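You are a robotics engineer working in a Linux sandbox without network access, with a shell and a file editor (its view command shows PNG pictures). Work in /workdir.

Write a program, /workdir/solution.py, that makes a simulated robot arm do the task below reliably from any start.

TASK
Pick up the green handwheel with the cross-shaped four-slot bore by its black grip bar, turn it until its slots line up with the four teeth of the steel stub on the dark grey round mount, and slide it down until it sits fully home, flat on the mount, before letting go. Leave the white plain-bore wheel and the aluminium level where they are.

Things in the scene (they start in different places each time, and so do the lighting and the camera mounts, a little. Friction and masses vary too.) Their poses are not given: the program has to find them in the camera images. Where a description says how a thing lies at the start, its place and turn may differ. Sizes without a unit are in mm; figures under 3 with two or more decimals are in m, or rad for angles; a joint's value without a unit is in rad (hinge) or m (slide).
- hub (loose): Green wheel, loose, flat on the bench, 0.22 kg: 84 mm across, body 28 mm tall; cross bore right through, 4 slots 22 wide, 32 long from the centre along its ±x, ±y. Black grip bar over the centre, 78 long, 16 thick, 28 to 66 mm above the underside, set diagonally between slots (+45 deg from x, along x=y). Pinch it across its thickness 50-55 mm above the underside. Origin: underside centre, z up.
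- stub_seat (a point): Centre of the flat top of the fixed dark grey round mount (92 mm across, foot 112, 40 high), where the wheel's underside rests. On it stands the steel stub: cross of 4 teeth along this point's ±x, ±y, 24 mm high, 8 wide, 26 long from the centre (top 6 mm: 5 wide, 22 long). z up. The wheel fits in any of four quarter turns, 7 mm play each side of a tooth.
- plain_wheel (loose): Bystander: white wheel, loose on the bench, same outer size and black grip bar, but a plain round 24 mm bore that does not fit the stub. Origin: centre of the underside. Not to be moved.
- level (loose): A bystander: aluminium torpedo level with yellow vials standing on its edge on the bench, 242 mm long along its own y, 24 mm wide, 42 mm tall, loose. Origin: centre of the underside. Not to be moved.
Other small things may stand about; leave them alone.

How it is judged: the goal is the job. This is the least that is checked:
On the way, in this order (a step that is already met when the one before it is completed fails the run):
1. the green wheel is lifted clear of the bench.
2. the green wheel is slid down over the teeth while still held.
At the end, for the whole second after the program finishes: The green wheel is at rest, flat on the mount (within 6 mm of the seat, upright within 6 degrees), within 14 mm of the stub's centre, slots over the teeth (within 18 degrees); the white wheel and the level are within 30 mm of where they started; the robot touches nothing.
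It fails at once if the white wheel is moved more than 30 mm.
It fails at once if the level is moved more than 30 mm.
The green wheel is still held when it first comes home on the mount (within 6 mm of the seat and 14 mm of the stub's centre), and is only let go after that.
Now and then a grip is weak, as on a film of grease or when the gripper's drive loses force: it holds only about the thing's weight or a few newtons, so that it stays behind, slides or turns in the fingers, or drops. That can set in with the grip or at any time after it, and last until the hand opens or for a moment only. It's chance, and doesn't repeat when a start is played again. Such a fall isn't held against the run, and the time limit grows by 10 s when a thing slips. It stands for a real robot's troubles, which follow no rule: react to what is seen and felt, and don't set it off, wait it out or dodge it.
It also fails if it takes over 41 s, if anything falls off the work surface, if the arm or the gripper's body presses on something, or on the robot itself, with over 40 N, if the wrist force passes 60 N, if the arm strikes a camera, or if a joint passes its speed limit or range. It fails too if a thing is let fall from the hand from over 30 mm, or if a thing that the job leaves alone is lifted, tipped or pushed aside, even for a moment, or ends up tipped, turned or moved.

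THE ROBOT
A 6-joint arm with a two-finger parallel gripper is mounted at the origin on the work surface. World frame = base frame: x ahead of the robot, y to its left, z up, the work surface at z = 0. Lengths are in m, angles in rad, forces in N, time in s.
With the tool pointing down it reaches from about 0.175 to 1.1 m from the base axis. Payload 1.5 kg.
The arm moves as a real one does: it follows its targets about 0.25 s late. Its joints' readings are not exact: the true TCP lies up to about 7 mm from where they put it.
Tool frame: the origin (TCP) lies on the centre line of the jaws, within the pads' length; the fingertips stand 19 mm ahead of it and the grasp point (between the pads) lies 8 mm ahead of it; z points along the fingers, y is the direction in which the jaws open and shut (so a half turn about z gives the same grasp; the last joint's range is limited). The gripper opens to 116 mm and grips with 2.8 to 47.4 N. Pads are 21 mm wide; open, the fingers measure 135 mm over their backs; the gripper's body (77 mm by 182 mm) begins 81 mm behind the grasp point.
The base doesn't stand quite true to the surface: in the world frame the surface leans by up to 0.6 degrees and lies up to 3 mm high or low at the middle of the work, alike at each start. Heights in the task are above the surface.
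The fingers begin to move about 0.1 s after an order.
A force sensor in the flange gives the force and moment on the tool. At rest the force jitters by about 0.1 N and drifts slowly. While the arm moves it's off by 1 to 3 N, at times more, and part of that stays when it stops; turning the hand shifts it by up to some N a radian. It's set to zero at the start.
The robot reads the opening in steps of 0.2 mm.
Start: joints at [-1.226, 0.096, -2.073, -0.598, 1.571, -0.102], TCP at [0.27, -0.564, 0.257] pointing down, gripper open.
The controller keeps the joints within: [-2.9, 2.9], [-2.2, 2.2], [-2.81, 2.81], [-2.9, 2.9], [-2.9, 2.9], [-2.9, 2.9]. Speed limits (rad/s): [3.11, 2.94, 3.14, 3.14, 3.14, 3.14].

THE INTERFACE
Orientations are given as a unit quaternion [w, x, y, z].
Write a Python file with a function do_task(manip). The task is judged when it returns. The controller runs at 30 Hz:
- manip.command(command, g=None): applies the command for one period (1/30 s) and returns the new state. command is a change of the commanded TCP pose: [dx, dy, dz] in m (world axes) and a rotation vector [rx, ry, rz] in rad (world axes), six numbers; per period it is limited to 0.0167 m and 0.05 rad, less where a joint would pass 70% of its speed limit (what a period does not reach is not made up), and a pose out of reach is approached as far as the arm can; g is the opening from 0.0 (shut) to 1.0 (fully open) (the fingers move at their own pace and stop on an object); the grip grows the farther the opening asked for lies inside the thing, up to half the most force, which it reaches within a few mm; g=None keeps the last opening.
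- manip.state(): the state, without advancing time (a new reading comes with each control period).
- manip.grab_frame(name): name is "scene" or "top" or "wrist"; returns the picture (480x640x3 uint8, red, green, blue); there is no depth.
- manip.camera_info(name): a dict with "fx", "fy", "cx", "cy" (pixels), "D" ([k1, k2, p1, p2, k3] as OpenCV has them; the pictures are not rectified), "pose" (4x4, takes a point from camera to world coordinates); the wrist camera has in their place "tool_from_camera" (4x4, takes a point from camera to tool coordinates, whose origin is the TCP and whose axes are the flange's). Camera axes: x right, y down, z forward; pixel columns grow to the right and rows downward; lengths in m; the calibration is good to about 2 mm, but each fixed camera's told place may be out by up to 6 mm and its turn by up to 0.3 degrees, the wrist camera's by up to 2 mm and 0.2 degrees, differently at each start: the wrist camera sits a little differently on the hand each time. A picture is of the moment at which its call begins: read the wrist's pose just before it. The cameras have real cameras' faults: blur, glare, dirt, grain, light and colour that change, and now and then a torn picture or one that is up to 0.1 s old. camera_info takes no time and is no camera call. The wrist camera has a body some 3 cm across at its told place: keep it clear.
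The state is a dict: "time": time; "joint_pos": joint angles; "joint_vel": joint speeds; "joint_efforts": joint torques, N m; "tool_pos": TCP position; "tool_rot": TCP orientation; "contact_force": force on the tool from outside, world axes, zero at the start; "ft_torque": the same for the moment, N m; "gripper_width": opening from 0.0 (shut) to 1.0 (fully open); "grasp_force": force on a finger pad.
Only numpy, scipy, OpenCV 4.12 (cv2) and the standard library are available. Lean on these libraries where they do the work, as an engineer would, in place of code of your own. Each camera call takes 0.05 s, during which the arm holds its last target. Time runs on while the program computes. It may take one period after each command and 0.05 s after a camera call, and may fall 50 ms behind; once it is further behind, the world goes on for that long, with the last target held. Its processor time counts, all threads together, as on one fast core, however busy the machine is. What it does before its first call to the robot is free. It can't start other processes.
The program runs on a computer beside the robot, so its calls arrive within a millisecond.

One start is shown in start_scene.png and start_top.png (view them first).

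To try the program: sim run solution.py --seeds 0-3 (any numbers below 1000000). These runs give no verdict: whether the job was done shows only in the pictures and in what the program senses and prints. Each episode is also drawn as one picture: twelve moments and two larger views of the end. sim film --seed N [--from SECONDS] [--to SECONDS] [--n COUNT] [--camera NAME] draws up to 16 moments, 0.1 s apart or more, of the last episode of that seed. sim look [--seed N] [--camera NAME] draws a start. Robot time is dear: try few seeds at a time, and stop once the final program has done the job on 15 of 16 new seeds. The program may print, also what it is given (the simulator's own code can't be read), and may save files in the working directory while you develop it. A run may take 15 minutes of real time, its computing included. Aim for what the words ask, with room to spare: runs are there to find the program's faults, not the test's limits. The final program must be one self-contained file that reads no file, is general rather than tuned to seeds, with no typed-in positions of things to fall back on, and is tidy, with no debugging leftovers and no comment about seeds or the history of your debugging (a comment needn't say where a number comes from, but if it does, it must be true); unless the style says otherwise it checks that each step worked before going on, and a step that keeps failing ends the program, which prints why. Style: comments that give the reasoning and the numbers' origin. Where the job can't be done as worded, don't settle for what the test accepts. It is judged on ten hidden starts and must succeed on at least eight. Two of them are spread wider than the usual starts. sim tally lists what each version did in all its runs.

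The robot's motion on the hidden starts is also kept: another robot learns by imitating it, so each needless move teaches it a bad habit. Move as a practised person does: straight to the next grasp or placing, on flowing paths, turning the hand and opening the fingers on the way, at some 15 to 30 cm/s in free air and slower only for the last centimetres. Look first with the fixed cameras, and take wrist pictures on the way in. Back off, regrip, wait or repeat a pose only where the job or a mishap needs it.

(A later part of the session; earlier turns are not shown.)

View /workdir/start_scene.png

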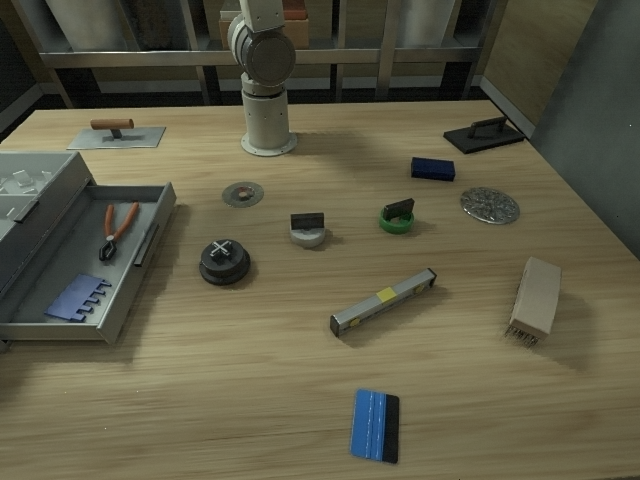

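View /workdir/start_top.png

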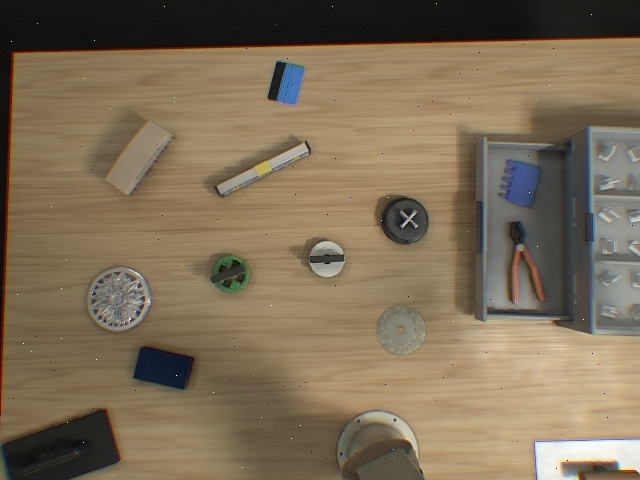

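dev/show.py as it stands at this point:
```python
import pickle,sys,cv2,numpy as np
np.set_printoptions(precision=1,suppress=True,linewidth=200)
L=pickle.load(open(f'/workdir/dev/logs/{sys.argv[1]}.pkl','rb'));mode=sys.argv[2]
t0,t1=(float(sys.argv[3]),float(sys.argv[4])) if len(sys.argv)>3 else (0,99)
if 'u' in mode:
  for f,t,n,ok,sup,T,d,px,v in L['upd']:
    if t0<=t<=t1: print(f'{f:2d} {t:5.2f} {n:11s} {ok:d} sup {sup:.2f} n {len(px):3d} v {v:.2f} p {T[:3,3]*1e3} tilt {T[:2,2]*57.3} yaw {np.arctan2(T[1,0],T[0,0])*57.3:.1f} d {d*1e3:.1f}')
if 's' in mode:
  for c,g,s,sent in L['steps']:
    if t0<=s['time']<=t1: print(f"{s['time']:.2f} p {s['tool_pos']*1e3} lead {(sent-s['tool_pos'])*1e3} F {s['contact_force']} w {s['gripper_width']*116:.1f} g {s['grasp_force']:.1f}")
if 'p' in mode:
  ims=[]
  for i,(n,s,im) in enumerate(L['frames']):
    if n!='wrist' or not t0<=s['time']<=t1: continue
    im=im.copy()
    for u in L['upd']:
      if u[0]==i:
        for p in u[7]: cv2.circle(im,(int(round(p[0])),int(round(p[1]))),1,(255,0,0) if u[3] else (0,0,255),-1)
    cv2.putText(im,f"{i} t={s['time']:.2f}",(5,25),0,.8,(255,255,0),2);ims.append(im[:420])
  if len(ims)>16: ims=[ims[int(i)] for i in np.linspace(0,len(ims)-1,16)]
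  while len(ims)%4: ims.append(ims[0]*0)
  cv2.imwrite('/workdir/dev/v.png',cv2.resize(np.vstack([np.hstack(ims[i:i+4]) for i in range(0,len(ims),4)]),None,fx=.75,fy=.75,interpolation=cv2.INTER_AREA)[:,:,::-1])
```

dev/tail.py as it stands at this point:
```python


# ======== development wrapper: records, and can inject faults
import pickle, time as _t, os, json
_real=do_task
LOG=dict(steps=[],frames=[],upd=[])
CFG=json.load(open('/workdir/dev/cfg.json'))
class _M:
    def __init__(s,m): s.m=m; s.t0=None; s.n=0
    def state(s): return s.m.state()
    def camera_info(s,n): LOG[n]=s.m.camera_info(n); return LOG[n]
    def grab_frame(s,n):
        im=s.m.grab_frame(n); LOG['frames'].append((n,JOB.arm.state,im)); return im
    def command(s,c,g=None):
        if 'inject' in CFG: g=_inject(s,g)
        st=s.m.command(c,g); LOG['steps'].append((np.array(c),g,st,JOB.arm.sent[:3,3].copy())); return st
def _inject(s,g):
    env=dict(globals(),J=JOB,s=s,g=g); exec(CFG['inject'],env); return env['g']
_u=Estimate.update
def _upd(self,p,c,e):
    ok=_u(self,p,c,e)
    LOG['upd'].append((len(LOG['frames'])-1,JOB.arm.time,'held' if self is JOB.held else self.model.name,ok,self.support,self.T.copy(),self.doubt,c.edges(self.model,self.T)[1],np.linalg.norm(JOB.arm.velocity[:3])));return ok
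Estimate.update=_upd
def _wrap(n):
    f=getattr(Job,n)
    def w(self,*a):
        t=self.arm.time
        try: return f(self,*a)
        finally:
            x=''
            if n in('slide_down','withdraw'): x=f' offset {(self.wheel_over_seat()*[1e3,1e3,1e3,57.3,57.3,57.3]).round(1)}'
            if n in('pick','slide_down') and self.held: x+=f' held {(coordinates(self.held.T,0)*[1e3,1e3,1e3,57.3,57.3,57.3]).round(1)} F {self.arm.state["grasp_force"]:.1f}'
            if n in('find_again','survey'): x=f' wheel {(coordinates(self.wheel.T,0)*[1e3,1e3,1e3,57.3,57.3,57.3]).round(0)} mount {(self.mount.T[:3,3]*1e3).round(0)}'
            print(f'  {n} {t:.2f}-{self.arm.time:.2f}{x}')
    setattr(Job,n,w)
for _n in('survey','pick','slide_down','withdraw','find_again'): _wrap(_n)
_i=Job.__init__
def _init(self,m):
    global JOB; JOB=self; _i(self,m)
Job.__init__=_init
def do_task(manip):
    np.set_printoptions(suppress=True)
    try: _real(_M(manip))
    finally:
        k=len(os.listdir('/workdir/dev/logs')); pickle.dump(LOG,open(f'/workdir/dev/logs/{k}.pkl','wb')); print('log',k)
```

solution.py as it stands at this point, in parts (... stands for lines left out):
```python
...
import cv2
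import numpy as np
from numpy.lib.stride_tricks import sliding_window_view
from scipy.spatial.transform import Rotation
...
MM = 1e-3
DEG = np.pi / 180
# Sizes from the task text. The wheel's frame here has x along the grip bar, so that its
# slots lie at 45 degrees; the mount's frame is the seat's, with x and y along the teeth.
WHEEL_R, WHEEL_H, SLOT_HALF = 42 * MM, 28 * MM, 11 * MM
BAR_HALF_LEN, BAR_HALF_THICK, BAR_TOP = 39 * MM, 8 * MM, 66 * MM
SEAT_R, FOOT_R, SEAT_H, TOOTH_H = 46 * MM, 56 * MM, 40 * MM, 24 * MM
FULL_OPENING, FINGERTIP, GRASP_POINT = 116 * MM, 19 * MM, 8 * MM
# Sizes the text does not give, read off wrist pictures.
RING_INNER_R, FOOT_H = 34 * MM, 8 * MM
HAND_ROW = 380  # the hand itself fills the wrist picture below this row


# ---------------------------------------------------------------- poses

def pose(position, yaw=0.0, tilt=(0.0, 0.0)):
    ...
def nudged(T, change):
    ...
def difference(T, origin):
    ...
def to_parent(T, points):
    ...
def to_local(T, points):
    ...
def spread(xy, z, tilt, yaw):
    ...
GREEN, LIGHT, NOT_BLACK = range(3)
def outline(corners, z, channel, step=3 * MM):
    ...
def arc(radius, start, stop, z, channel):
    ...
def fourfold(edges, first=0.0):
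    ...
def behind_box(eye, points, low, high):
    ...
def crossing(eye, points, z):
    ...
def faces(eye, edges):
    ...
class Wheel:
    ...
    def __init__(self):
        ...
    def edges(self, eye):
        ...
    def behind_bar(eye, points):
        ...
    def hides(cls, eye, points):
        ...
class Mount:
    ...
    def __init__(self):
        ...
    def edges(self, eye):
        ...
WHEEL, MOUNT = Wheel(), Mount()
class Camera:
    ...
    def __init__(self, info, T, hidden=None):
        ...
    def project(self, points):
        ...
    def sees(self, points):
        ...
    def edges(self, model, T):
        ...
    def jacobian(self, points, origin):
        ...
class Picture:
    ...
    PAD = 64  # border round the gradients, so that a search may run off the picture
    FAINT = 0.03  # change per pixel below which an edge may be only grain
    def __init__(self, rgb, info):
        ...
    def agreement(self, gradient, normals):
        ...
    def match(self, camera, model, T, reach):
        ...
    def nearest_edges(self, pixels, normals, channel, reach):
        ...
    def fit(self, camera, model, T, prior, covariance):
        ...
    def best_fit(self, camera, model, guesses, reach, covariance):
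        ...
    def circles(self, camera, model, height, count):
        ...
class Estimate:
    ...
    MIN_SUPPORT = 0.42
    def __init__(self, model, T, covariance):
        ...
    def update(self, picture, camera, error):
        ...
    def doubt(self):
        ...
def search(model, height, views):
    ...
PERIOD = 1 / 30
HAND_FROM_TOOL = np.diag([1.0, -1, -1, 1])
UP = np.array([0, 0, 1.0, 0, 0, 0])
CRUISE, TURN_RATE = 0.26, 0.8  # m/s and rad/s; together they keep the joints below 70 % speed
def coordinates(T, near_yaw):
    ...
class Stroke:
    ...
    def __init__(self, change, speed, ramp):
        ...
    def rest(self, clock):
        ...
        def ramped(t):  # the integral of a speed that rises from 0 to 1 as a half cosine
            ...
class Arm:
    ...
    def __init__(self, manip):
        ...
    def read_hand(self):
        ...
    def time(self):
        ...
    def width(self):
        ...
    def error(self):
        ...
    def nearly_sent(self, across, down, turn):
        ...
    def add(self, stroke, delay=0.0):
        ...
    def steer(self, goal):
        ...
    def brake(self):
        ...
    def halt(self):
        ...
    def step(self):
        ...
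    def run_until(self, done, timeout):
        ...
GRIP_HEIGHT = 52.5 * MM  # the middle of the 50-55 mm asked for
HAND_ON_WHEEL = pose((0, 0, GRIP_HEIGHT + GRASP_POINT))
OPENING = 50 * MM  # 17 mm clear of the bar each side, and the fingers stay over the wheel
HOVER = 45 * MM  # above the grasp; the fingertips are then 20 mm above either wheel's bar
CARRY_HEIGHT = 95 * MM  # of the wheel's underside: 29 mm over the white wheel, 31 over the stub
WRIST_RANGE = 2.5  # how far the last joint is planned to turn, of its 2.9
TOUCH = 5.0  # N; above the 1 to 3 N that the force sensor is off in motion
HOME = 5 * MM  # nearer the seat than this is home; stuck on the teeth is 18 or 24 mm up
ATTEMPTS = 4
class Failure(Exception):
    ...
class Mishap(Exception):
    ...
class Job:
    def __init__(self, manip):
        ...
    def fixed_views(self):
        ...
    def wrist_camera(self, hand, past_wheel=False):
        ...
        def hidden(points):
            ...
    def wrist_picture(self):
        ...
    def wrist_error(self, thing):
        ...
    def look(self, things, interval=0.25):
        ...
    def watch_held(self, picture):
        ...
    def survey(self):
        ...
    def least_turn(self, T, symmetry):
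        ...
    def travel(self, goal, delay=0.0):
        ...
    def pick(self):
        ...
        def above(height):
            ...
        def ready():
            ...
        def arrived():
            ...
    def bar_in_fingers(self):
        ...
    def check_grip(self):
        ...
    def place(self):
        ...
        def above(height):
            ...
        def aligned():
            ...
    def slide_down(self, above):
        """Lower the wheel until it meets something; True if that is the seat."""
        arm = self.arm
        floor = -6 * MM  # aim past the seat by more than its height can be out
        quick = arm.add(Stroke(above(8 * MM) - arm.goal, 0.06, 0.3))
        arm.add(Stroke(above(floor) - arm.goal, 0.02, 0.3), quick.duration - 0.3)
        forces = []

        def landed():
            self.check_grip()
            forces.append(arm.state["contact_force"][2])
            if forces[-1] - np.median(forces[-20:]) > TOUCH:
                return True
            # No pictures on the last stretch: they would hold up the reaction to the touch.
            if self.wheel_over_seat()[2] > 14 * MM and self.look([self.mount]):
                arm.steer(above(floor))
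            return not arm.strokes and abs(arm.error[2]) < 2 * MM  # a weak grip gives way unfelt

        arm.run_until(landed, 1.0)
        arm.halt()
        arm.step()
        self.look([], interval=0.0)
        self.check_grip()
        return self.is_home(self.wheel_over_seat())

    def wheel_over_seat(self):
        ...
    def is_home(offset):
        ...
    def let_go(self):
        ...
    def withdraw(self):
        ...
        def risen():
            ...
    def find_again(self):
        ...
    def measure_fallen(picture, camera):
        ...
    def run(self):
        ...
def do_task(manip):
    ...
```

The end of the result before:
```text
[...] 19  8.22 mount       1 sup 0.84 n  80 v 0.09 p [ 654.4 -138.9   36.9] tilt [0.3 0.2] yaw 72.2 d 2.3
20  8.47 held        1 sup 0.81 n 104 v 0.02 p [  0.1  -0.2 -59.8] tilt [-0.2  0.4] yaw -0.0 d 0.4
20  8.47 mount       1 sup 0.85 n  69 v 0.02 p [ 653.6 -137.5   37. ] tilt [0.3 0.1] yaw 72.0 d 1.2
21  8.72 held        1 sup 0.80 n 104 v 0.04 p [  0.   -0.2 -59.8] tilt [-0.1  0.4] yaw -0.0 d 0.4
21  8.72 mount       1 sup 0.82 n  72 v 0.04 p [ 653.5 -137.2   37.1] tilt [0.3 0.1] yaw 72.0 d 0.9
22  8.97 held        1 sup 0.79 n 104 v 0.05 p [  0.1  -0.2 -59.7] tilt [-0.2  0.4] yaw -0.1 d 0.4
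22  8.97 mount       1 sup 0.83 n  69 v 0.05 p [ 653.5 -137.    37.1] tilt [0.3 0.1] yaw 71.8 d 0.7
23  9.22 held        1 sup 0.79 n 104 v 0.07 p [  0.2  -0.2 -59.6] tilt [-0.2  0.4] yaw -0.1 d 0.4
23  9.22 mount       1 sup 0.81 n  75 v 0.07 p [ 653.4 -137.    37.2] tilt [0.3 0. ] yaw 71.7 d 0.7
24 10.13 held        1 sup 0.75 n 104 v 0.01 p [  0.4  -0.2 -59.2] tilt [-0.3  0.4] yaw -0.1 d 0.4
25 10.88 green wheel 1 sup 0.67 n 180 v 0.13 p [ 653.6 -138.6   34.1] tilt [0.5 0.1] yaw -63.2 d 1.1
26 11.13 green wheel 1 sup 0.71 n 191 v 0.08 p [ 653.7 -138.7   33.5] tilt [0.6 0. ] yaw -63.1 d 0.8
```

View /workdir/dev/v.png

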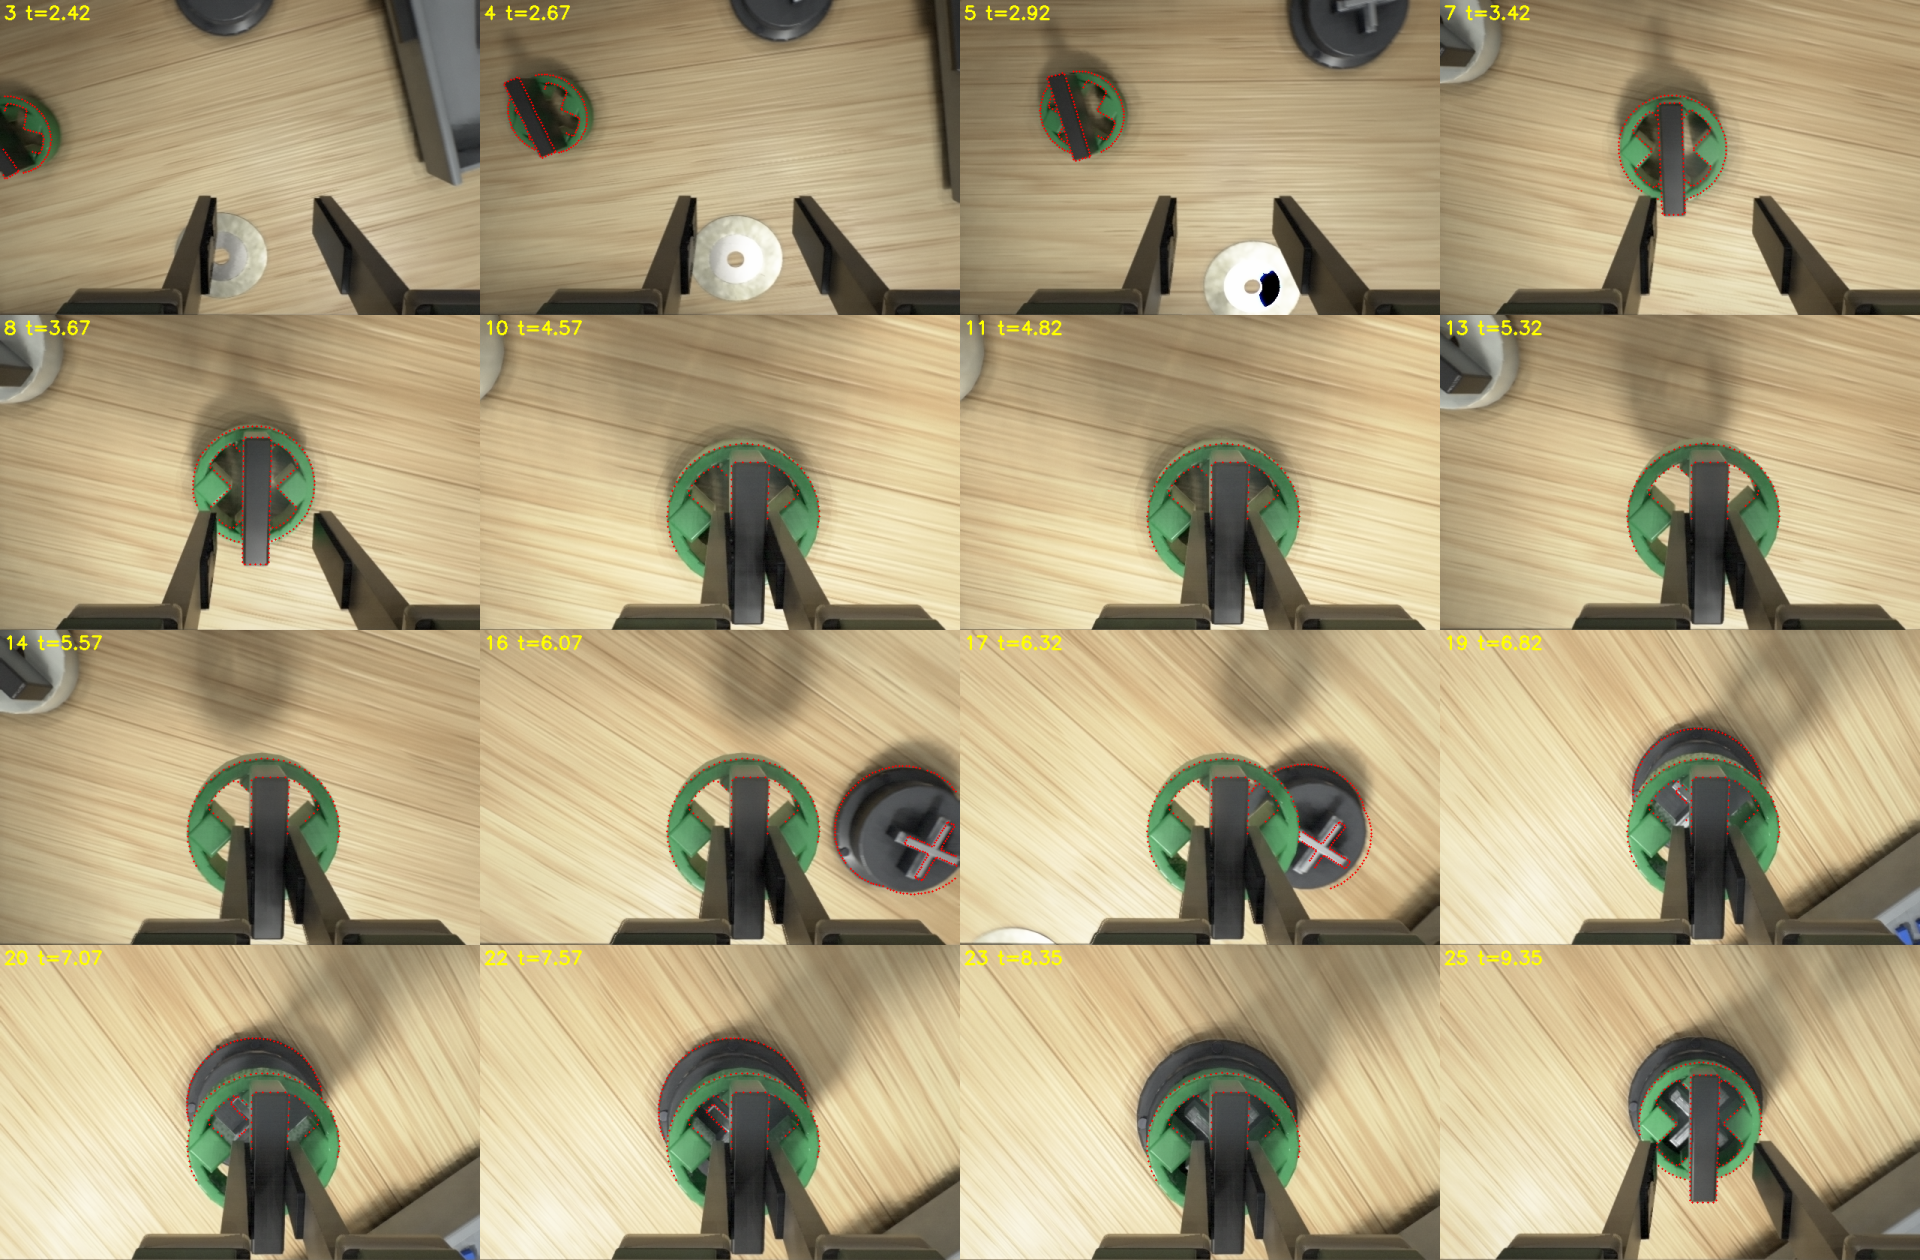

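```bash
cd /workdir; cat > dev/cal.py <<'E'
import sys,pickle;sys.path.insert(0,'.')
import solution as S
from solution import *
np.set_printoptions(precision=2,suppress=True,linewidth=200)
class M:
    def __init__(s,L): s.L=L; s.st=L['frames'][0][1]
    def state(s): return s.st
    def camera_info(s,n): return s.L[n]
data=[]
for k in range(5):
    L=pickle.load(open(f'dev/logs/{k}.pkl','rb'));J=Job(M(L))
    for f,t,n,ok,sup,T,d,px,v in L['upd']:
        if n=='mount' and L['frames'][f][0]=='wrist' and len(px)>175:
            J.arm.state=L['frames'][f][1];J.arm.hand=J.arm.read_hand()
            J.held=Estimate(WHEEL,pose((0,0,-.061)),None)
            data.append((Picture(L['frames'][f][2],L['wrist']),J.wrist_camera(J.arm.hand,J.arm.width<.02),T,k))
for fh in (6,8,10,12,14,16):
    S.FOOT_H=fh*MM;r=[]
    for p,c,T,k in data:
        T2,_,s=p.fit(c,MOUNT,p.match(c,MOUNT,T,.01)[1],T,spread(10,10,.3,3));r.append((s,T2[2,3]*1e3))
    r=np.array(r);print(fh,r.mean(0),r[:,1])
E
python3 dev/cal.py
```

```text
6 [ 0.66 36.18] [33.81 37.69 34.37 35.36 38.17 31.99 39.31 33.17 32.09 38.37 40.2  40.66 35.95 38.53 33.06]
8 [ 0.68 35.54] [33.48 36.39 33.5  36.03 37.65 32.25 37.37 33.37 32.22 36.85 38.24 38.72 35.47 37.82 33.67]
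10 [ 0.7  34.63] [32.65 34.76 32.44 36.15 36.58 32.55 35.43 33.19 31.8  35.16 36.28 36.78 34.71 36.91 34.09]
12 [ 0.71 33.4 ] [31.62 32.76 31.28 35.45 35.34 32.03 33.49 32.47 30.78 33.07 34.32 34.81 33.72 36.28 33.63]
14 [ 0.71 32.07] [30.54 30.79 29.83 34.19 34.22 31.31 31.54 31.48 29.54 30.93 32.33 32.85 32.86 36.25 32.36]
16 [ 0.69 30.73] [29.19 28.83 27.94 32.82 33.58 30.66 29.58 30.68 28.34 28.8  30.33 30.83 31.92 36.39 31.07]
```

```bash
cd /workdir; python3 - <<'E'
s=open('solution.py').read()
def rep(a,b):
    global s
    assert s.count(a)==1,(s.count(a),a); s=s.replace(a,b)
rep("34 * MM, 8 * MM","34 * MM, 12 * MM")
rep("floor = -6 * MM","floor = -10 * MM")
rep("above(8 * MM) - arm.goal, 0.06","above(7 * MM) - arm.goal, 0.06")
open('solution.py','w').write(s)
E
cat solution.py dev/tail.py > dev/run.py
cat > dev/inj.py <<'E'
import json,sys
cond={'mid':"J.held and np.linalg.norm(J.wheel_over_seat()[:2])<.2",
'edge':"J.held and np.linalg.norm(J.wheel_over_seat()[:2])<.085",
'near':"J.held and np.linalg.norm(J.wheel_over_seat()[:2])<.04",
'over':"J.held and np.linalg.norm(J.wheel_over_seat()[:2])<.01 and J.wheel_over_seat()[2]<.03",
'stay':"J.held"}
m=sys.argv[1]
if m=='none': c={}
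elif m=='jam': c={'inject':"""
if s.t0 is None and J.held and np.linalg.norm(J.wheel_over_seat()[:2])<.1:
    s.t0=1; J.mount.T[0,3]+=.014; J.mount.covariance=spread(.01,.01,.01,.01); s.u=J.mount.update; J.mount.update=lambda *a:setattr(J.mount,'covariance',spread(.01,.01,.01,.01))
if s.t0==1 and J.arm.state['contact_force'][2]>8: s.t0=2; J.mount.update=s.u
"""}
else: c={'inject':f"""
if s.t0 is None and {cond[m]}: s.t0=J.arm.time; print('inject',s.t0)
if s.t0 is not None and J.arm.time-s.t0<{0.6 if m=='stay' else 0.25}: g=0.16
"""}
json.dump(c,open('/workdir/dev/cfg.json','w'))
E
for a in "mid 20" "edge 21" "jam 22" "stay 23"; do set -- $a; python3 dev/inj.py $1; echo "== $1"; sim run dev/run.py --seeds $2; done
```

```text
== mid
seed 20: ran (16.27 s, 0.57 s of it while the program computed)
  peaks (forces smoothed over 0.04 s; joint_speed as a share of its limit): {'wrist_N': 8.18, 'joint_speed': 0.29}
  printed:
      survey 0.00-0.00 wheel [441. 223.   0.  -0.   0.  82.] mount [ 426. -103.   40.]
      pick 0.00-5.17 held [ -0.8   0.  -62.6  -0.    0.1   0. ] F 23.7
    inject 6.6417
    7.1 s: the wheel slipped out of the fingers
      find_again 7.44-8.14 wheel [460. -11.  -3.   1.   1.  81.] mount [ 421. -103.   35.]
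      pick 8.14-10.76 held [  0.6   0.  -61.6  -0.   -0.3   0. ] F 23.7
      slide_down 12.16-13.82 offset [   0.4   -1.6   -0.9   -0.3    0.2 -135.1] held [  2.2  -0.5 -60.5   0.   -1.7  -0.1] F 23.7
      withdraw 14.07-14.97 offset [   0.2   -1.5   -0.9   -0.3    0.5 -135. ]
    done: the green wheel is home on the mount
    log 5
seed 20 drawn, picture: /workdir/pics/film_9_20.png
1 run
== edge
seed 21: ran (26.08 s, 1.17 s of it while the program computed)
  peaks (forces smoothed over 0.04 s; joint_speed as a share of its limit): {'wrist_N': 45.41, 'joint_speed': 0.32}
  printed:
      survey 0.00-0.00 wheel [513. 245.   1.   0.   0. 130.] mount [ 574. -121.   41.]
      pick 0.00-5.03 held [  1.1   0.  -61.6  -0.    0.2   0. ] F 23.7
    inject 7.1083
      slide_down 7.24-7.61 offset [  1.4   1.1  40.5  -0.3  -0.3 -45.3] held [  1.4  -1.5 -77.2  -0.3  -0.1  -0.1] F 0.0
    7.6 s: the wheel slipped out of the fingers
      find_again 7.94-12.07 wheel [527. 353. -10.  -0.   1. 109.] mount [ 567. -128.   34.]
      pick 12.07-14.62 held [ -0.7   0.  -62.2  -0.    0.2   0. ] F 23.7
      slide_down 17.27-18.33 offset [   3.4   -4.8   18.3   -0.1   -1.  -134.9] held [ -2.8  -0.8 -62.4  -0.1   1.9   0. ] F 23.9
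    the wheel stopped short of the seat; lifting it to line up again
      slide_down 19.12-20.23 offset [   3.    -3.3   17.5    0.1   -0.9 -134.4] held [ -3.7  -1.  -61.8  -0.3   3.    0.2] F 23.9
    the wheel stopped short of the seat; lifting it to line up again
      slide_down 21.02-22.13 offset [   3.4   -4.1   17.5   -0.1   -1.  -135. ] held [ -4.8  -1.1 -61.5  -0.4   4.2   0.3] F 23.9
    the wheel stopped short of the seat; lifting it to line up again
      slide_down 22.92-24.03 offset [   3.1   -5.1   19.6   -0.8   -0.5 -135.4] held [ -5.   -1.2 -59.3  -0.5   4.8   0.4] F 24.0
    the wheel stopped short of the seat; lifting it to line up again
    stopped: the wheel does not go down over the teeth
    log 6
seed 21 drawn, picture: /workdir/pics/film_10_21.png
1 run
== jam
seed 22: ran (13.51 s, 0.29 s of it while the program computed)
  peaks (forces smoothed over 0.04 s; joint_speed as a share of its limit): {'wrist_N': 19.16, 'joint_speed': 0.26}
  printed:
      survey 0.00-0.00 wheel [471. 264.  -0.   0.  -0.   3.] mount [592. -94.  40.]
      pick 0.00-5.19 held [ -0.6   0.  -62.   -0.    0.2   0. ] F 23.7
      slide_down 7.41-8.56 offset [ -2.    0.5  17.5   2.1   1.2 -45.7] held [ -3.4   0.5 -60.7   0.7   3.1  -0.7] F 23.9
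    the wheel stopped short of the seat; lifting it to line up again
      slide_down 9.44-11.12 offset [  0.5  -1.7  -0.9  -0.   -0.1 -45.5] held [ -4.5   0.4 -60.7   1.    4.1   0.1] F 23.6
      withdraw 11.38-12.21 offset [  0.5  -2.   -0.7   0.3   0.3 -45.7]
    done: the green wheel is home on the mount
    log 7
seed 22 drawn, picture: /workdir/pics/film_11_22.png
1 run
== stay
seed 23: ran (15.17 s, 0.47 s of it while the program computed)
  peaks (forces smoothed over 0.04 s; joint_speed as a share of its limit): {'wrist_N': 13.61, 'joint_speed': 0.24}
  printed:
      survey 0.00-0.00 wheel [604. 267.  -0.   0.  -0. 160.] mount [635.  38.  39.]
      pick 0.00-5.42 held [ -0.9   0.  -62.   -0.    0.3   0. ] F 23.7
    inject 5.425
    6.3 s: the wheel slipped out of the fingers
      find_again 6.59-7.22 wheel [602. 264.  -7.  -0.   1. 160.] mount [637.  40.  31.]
      pick 7.22-9.50 held [ -0.8   0.  -62.2  -0.    0.2   0. ] F 23.7
      slide_down 11.15-12.78 offset [  0.6  -1.6  -0.1  -0.2  -0.2 -45. ] held [  0.1  -0.7 -60.5  -0.1   0.1  -0.2] F 23.7
      withdraw 13.03-13.87 offset [  0.9  -1.9   0.   -0.2  -0.3 -45. ]
    done: the green wheel is home on the mount
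    log 8
seed 23 drawn, picture: /workdir/pics/film_12_23.png
1 run
```

```bash
cd /workdir; python3 dev/show.py 6 u 6 8.5; python3 dev/show.py 6 u 16 21;python3 dev/show.py 6 s 7.1 7.8; python3 dev/show.py 6 s 18.1 18.6; python3 dev/show.py 6 p 6.8 19.5; sim film --seed 21 --from 7.2 --to 12 --n 16
```

View /workdir/dev/v.png

View /workdir/pics/film_10_21.png

```text
17  6.03 held        1 sup 0.79 n 102 v 0.17 p [  1.5  -0.8 -59.2] tilt [0.2 0.3] yaw -0.1 d 0.4
18  6.28 held        1 sup 0.78 n 102 v 0.24 p [  1.6  -0.8 -59.3] tilt [0.1 0.3] yaw -0.1 d 0.4
19  6.53 held        1 sup 0.78 n 102 v 0.26 p [  1.6  -0.8 -59.2] tilt [0.1 0.3] yaw -0.1 d 0.4
20  6.78 held        1 sup 0.79 n 102 v 0.25 p [  1.6  -0.8 -59.2] tilt [0.1 0.3] yaw -0.1 d 0.4
20  6.78 mount       0 sup 0.38 n 136 v 0.25 p [ 570.1 -124.1   29.8] tilt [0.6 0.2] yaw 31.9 d 4.0
21  7.03 held        1 sup 0.79 n 102 v 0.26 p [  1.7  -0.8 -59.2] tilt [0.  0.3] yaw -0.1 d 0.4
21  7.03 mount       1 sup 0.66 n 193 v 0.26 p [ 567.3 -129.7   32.7] tilt [0.5 0.1] yaw 31.6 d 2.9
22  7.28 held        0 sup 0.40 n 106 v 0.21 p [  1.7  -0.8 -59.2] tilt [0.  0.3] yaw -0.1 d 1.1
22  7.28 mount       1 sup 0.78 n 102 v 0.21 p [ 567.4 -129.3   33.5] tilt [0.5 0.2] yaw 31.6 d 2.7
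23  7.53 held        0 sup 0.10 n 112 v 0.07 p [  1.4  -1.5 -77.2] tilt [-0.1  0.3] yaw -0.1 d 1.1
23  7.53 mount       1 sup 0.79 n  72 v 0.07 p [ 567.1 -127.7   33.7] tilt [0.5 0.2] yaw 31.4 d 1.7
41 16.12 held        1 sup 0.55 n 100 v 0.25 p [ -1.3  -0.7 -60.6] tilt [0.8 0.1] yaw -0.0 d 0.4
42 16.37 held        1 sup 0.57 n 101 v 0.25 p [ -1.4  -0.7 -60.5] tilt [0.8 0.1] yaw -0.0 d 0.4
43 16.62 held        1 sup 0.53 n 100 v 0.25 p [ -1.4  -0.7 -60.4] tilt [0.9 0.1] yaw -0.0 d 0.5
44 16.87 held        1 sup 0.49 n 101 v 0.25 p [ -1.7  -0.7 -60.9] tilt [1.  0.1] yaw -0.0 d 0.5
44 16.87 mount       1 sup 0.79 n  42 v 0.25 p [ 565.  -127.4   34. ] tilt [0.5 0.2] yaw 31.4 d 2.5
45 17.12 held        1 sup 0.49 n 101 v 0.25 p [ -1.6  -0.7 -61.1] tilt [1.  0.1] yaw -0.0 d 0.5
45 17.12 mount       1 sup 0.74 n 173 v 0.25 p [ 564.9 -127.4   34.9] tilt [0.6 0.2] yaw 31.3 d 2.4
46 17.37 held        1 sup 0.54 n 101 v 0.18 p [ -1.8  -0.7 -61.1] tilt [1.  0.1] yaw -0.0 d 0.5
46 17.37 mount       1 sup 0.73 n 104 v 0.18 p [ 565.1 -127.6   35.1] tilt [0.7 0.2] yaw 31.7 d 2.3
47 17.62 held        1 sup 0.55 n 101 v 0.05 p [ -1.8  -0.7 -61.2] tilt [1.  0.1] yaw -0.0 d 0.4
47 17.62 mount       1 sup 0.70 n  79 v 0.05 p [ 565.2 -126.5   35.1] tilt [0.7 0.2] yaw 31.7 d 1.4
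48 17.87 held        1 sup 0.55 n 101 v 0.05 p [ -1.7  -0.8 -60.8] tilt [1.  0.1] yaw -0.0 d 0.4
48 17.87 mount       1 sup 0.73 n  71 v 0.05 p [ 565.2 -126.    35.3] tilt [0.7 0.2] yaw 31.7 d 0.9
49 18.12 held        1 sup 0.56 n 101 v 0.05 p [ -1.8  -0.8 -60.9] tilt [1.  0.1] yaw -0.0 d 0.4
49 18.12 mount       1 sup 0.74 n  69 v 0.05 p [ 565.3 -125.9   35.4] tilt [0.7 0.2] yaw 31.7 d 0.7
50 18.33 held        1 sup 0.44 n 101 v 0.05 p [ -2.8  -0.8 -62.4] tilt [1.9 0.1] yaw 0.0 d 0.5
51 19.12 held        1 sup 0.51 n 100 v 0.05 p [ -2.8  -0.8 -61.5] tilt [2.1 0.1] yaw 0.0 d 0.5
51 19.12 mount       1 sup 0.67 n  72 v 0.05 p [ 565.2 -125.7   36. ] tilt [0.7 0.2] yaw 32.0 d 1.3
52 19.37 held        1 sup 0.51 n 100 v 0.00 p [ -2.8  -0.9 -61.1] tilt [2.2 0.2] yaw 0.1 d 0.4
52 19.37 mount       1 sup 0.73 n  70 v 0.00 p [ 565.2 -125.7   36.2] tilt [0.7 0.2] yaw 31.8 d 0.8
53 19.62 held        1 sup 0.51 n 100 v 0.03 p [ -2.9  -0.9 -61. ] tilt [2.2 0.2] yaw 0.1 d 0.4
53 19.62 mount       1 sup 0.74 n  67 v 0.03 p [ 565.2 -125.7   36.3] tilt [0.7 0.2] yaw 31.9 d 0.8
54 19.87 held        1 sup 0.53 n 100 v 0.07 p [ -2.9  -0.9 -61.1] tilt [2.3 0.2] yaw 0.1 d 0.4
54 19.87 mount       1 sup 0.77 n  68 v 0.07 p [ 565.2 -125.7   36.3] tilt [0.7 0.1] yaw 31.9 d 0.7
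55 20.12 held        1 sup 0.50 n 100 v 0.06 p [ -2.8  -1.  -61. ] tilt [2.2 0.3] yaw 0.1 d 0.4
55 20.12 mount       1 sup 0.73 n  75 v 0.06 p [ 565.3 -125.8   36.4] tilt [0.7 0.1] yaw 31.4 d 0.6
56 20.23 held        1 sup 0.45 n 101 v 0.05 p [ -3.7  -1.  -61.8] tilt [3.  0.3] yaw 0.2 d 0.5
7.11 p [559.1 -50.5 148.4] lead [  7.2 -52.1  -3.7] F [-1.1  1.1 -3.6] w 16.0 g 23.7
7.14 p [560.6 -58.9 148.4] lead [  6.6 -51.   -3.5] F [-0.2  1.5 -4.1] w 16.0 g 23.7
7.17 p [562.  -66.7 148.4] lead [  5.5 -49.7  -3.1] F [-0.4  1.4 -2.5] w 16.0 g 23.7
7.21 p [563.2 -73.9 148.5] lead [  4.1 -47.9  -2.5] F [-1.1  2.  -2.9] w 16.0 g 23.7
7.24 p [564.3 -80.8 148.6] lead [  2.6 -44.8  -2.1] F [-0.4  1.5 -0.7] w 17.1 g 0.0
7.28 p [565.4 -87.6 148.9] lead [  1.3 -40.2  -2.1] F [-0.2  0.3 -1.3] w 17.9 g 0.0
7.36 p [ 567.2 -102.9  149.8] lead [ -0.4 -25.5  -3. ] F [-0.6 -0.2  0.2] w 18.4 g 0.0
7.39 p [ 567.5 -108.   150.1] lead [ -0.8 -20.5  -2.6] F [-0.1 -0.1  0.1] w 18.4 g 0.0
7.42 p [ 567.8 -112.4  150.4] lead [ -0.9 -16.   -1. ] F [-1.   0.3  0.4] w 18.6 g 0.0
7.46 p [ 567.9 -116.   150.7] lead [ -0.8 -12.1   1.2] F [-0.8  0.8 -0.1] w 18.6 g 0.0
7.49 p [ 567.9 -118.8  150.9] lead [-0.6 -9.1  3. ] F [-0.9  0.3  0. ] w 17.1 g 0.0
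7.53 p [ 567.7 -121.   151.2] lead [-0.3 -6.7  3.9] F [-1.   0.7  0.1] w 14.1 g 0.0
7.61 p [ 567.2 -124.2  151.4] lead [ 0.2 -3.4  3.2] F [-1.5  0.9  0.5] w 4.6 g 0.0
7.64 p [ 567.2 -124.9  151.5] lead [ 0.3 -2.7  3.1] F [-1.2  1.3  0.4] w 2.3 g 0.0
7.67 p [ 567.2 -125.4  151.7] lead [ 0.3 -2.2  2.9] F [-0.7  1.3  0.3] w 1.1 g 0.0
7.71 p [ 567.2 -125.7  151.8] lead [ 0.2 -1.9  2.8] F [-1.2  1.3  0.1] w 0.6 g 0.0
7.74 p [ 567.2 -126.   151.9] lead [ 0.2 -1.6  2.7] F [-1.2  1.1  0.1] w 2.1 g 0.0
7.78 p [ 567.3 -126.2  152. ] lead [ 0.2 -1.4  2.6] F [-0.9  1.2  0.1] w 4.9 g 0.0
18.12 p [ 569.9 -128.2  126.6] lead [ -3.4   1.1 -18.9] F [ 0.2 -1.4 -1.8] w 16.0 g 23.7
18.20 p [ 570.1 -128.4  121.7] lead [ -3.6   1.2 -15.6] F [ 0.6 -1.1 -2.1] w 16.0 g 23.7
18.23 p [ 569.6 -128.3  119.3] lead [ -3.1   1.1 -15.1] F [ 0.7 -1.  -1.5] w 16.0 g 23.7
18.27 p [ 568.9 -128.2  116.9] lead [ -2.5   1.  -14.2] F [ 0.2 -0.7 -0.6] w 16.0 g 23.7
18.30 p [ 569.7 -128.9  116.2] lead [ -3.3   1.7 -14.6] F [-6.8 -2.1 26.3] w 16.0 g 23.8
18.33 p [ 571.2 -129.4  116.1] lead [-4.8  2.2  0.1] F [-5.8  0.8 29.8] w 16.0 g 23.9
18.42 p [ 572.6 -129.9  115.9] lead [-6.2  2.7  0.3] F [-7.5  1.  36.4] w 16.1 g 23.9
18.45 p [ 572.6 -129.9  115.9] lead [-6.2  2.7  0.8] F [-7.4  1.1 37.3] w 16.1 g 23.9
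18.48 p [ 572.6 -129.8  116. ] lead [-6.1  2.7  2.2] F [-5.6  0.6 29.8] w 16.1 g 23.9
18.52 p [ 572.4 -129.8  116. ] lead [-5.9  2.7  4.7] F [-0.8 -0.7 20.3] w 16.0 g 23.7
18.55 p [ 572.1 -129.7  116.2] lead [-5.5  2.6  8.2] F [ 4.1 -2.  13.7] w 16.0 g 23.5
18.58 p [ 571.4 -129.4  116.2] lead [-4.7  2.5 12.5] F [ 2.4 -1.8  8.2] w 16.0 g 23.5
picture: /workdir/pics/part_0_21.png
```

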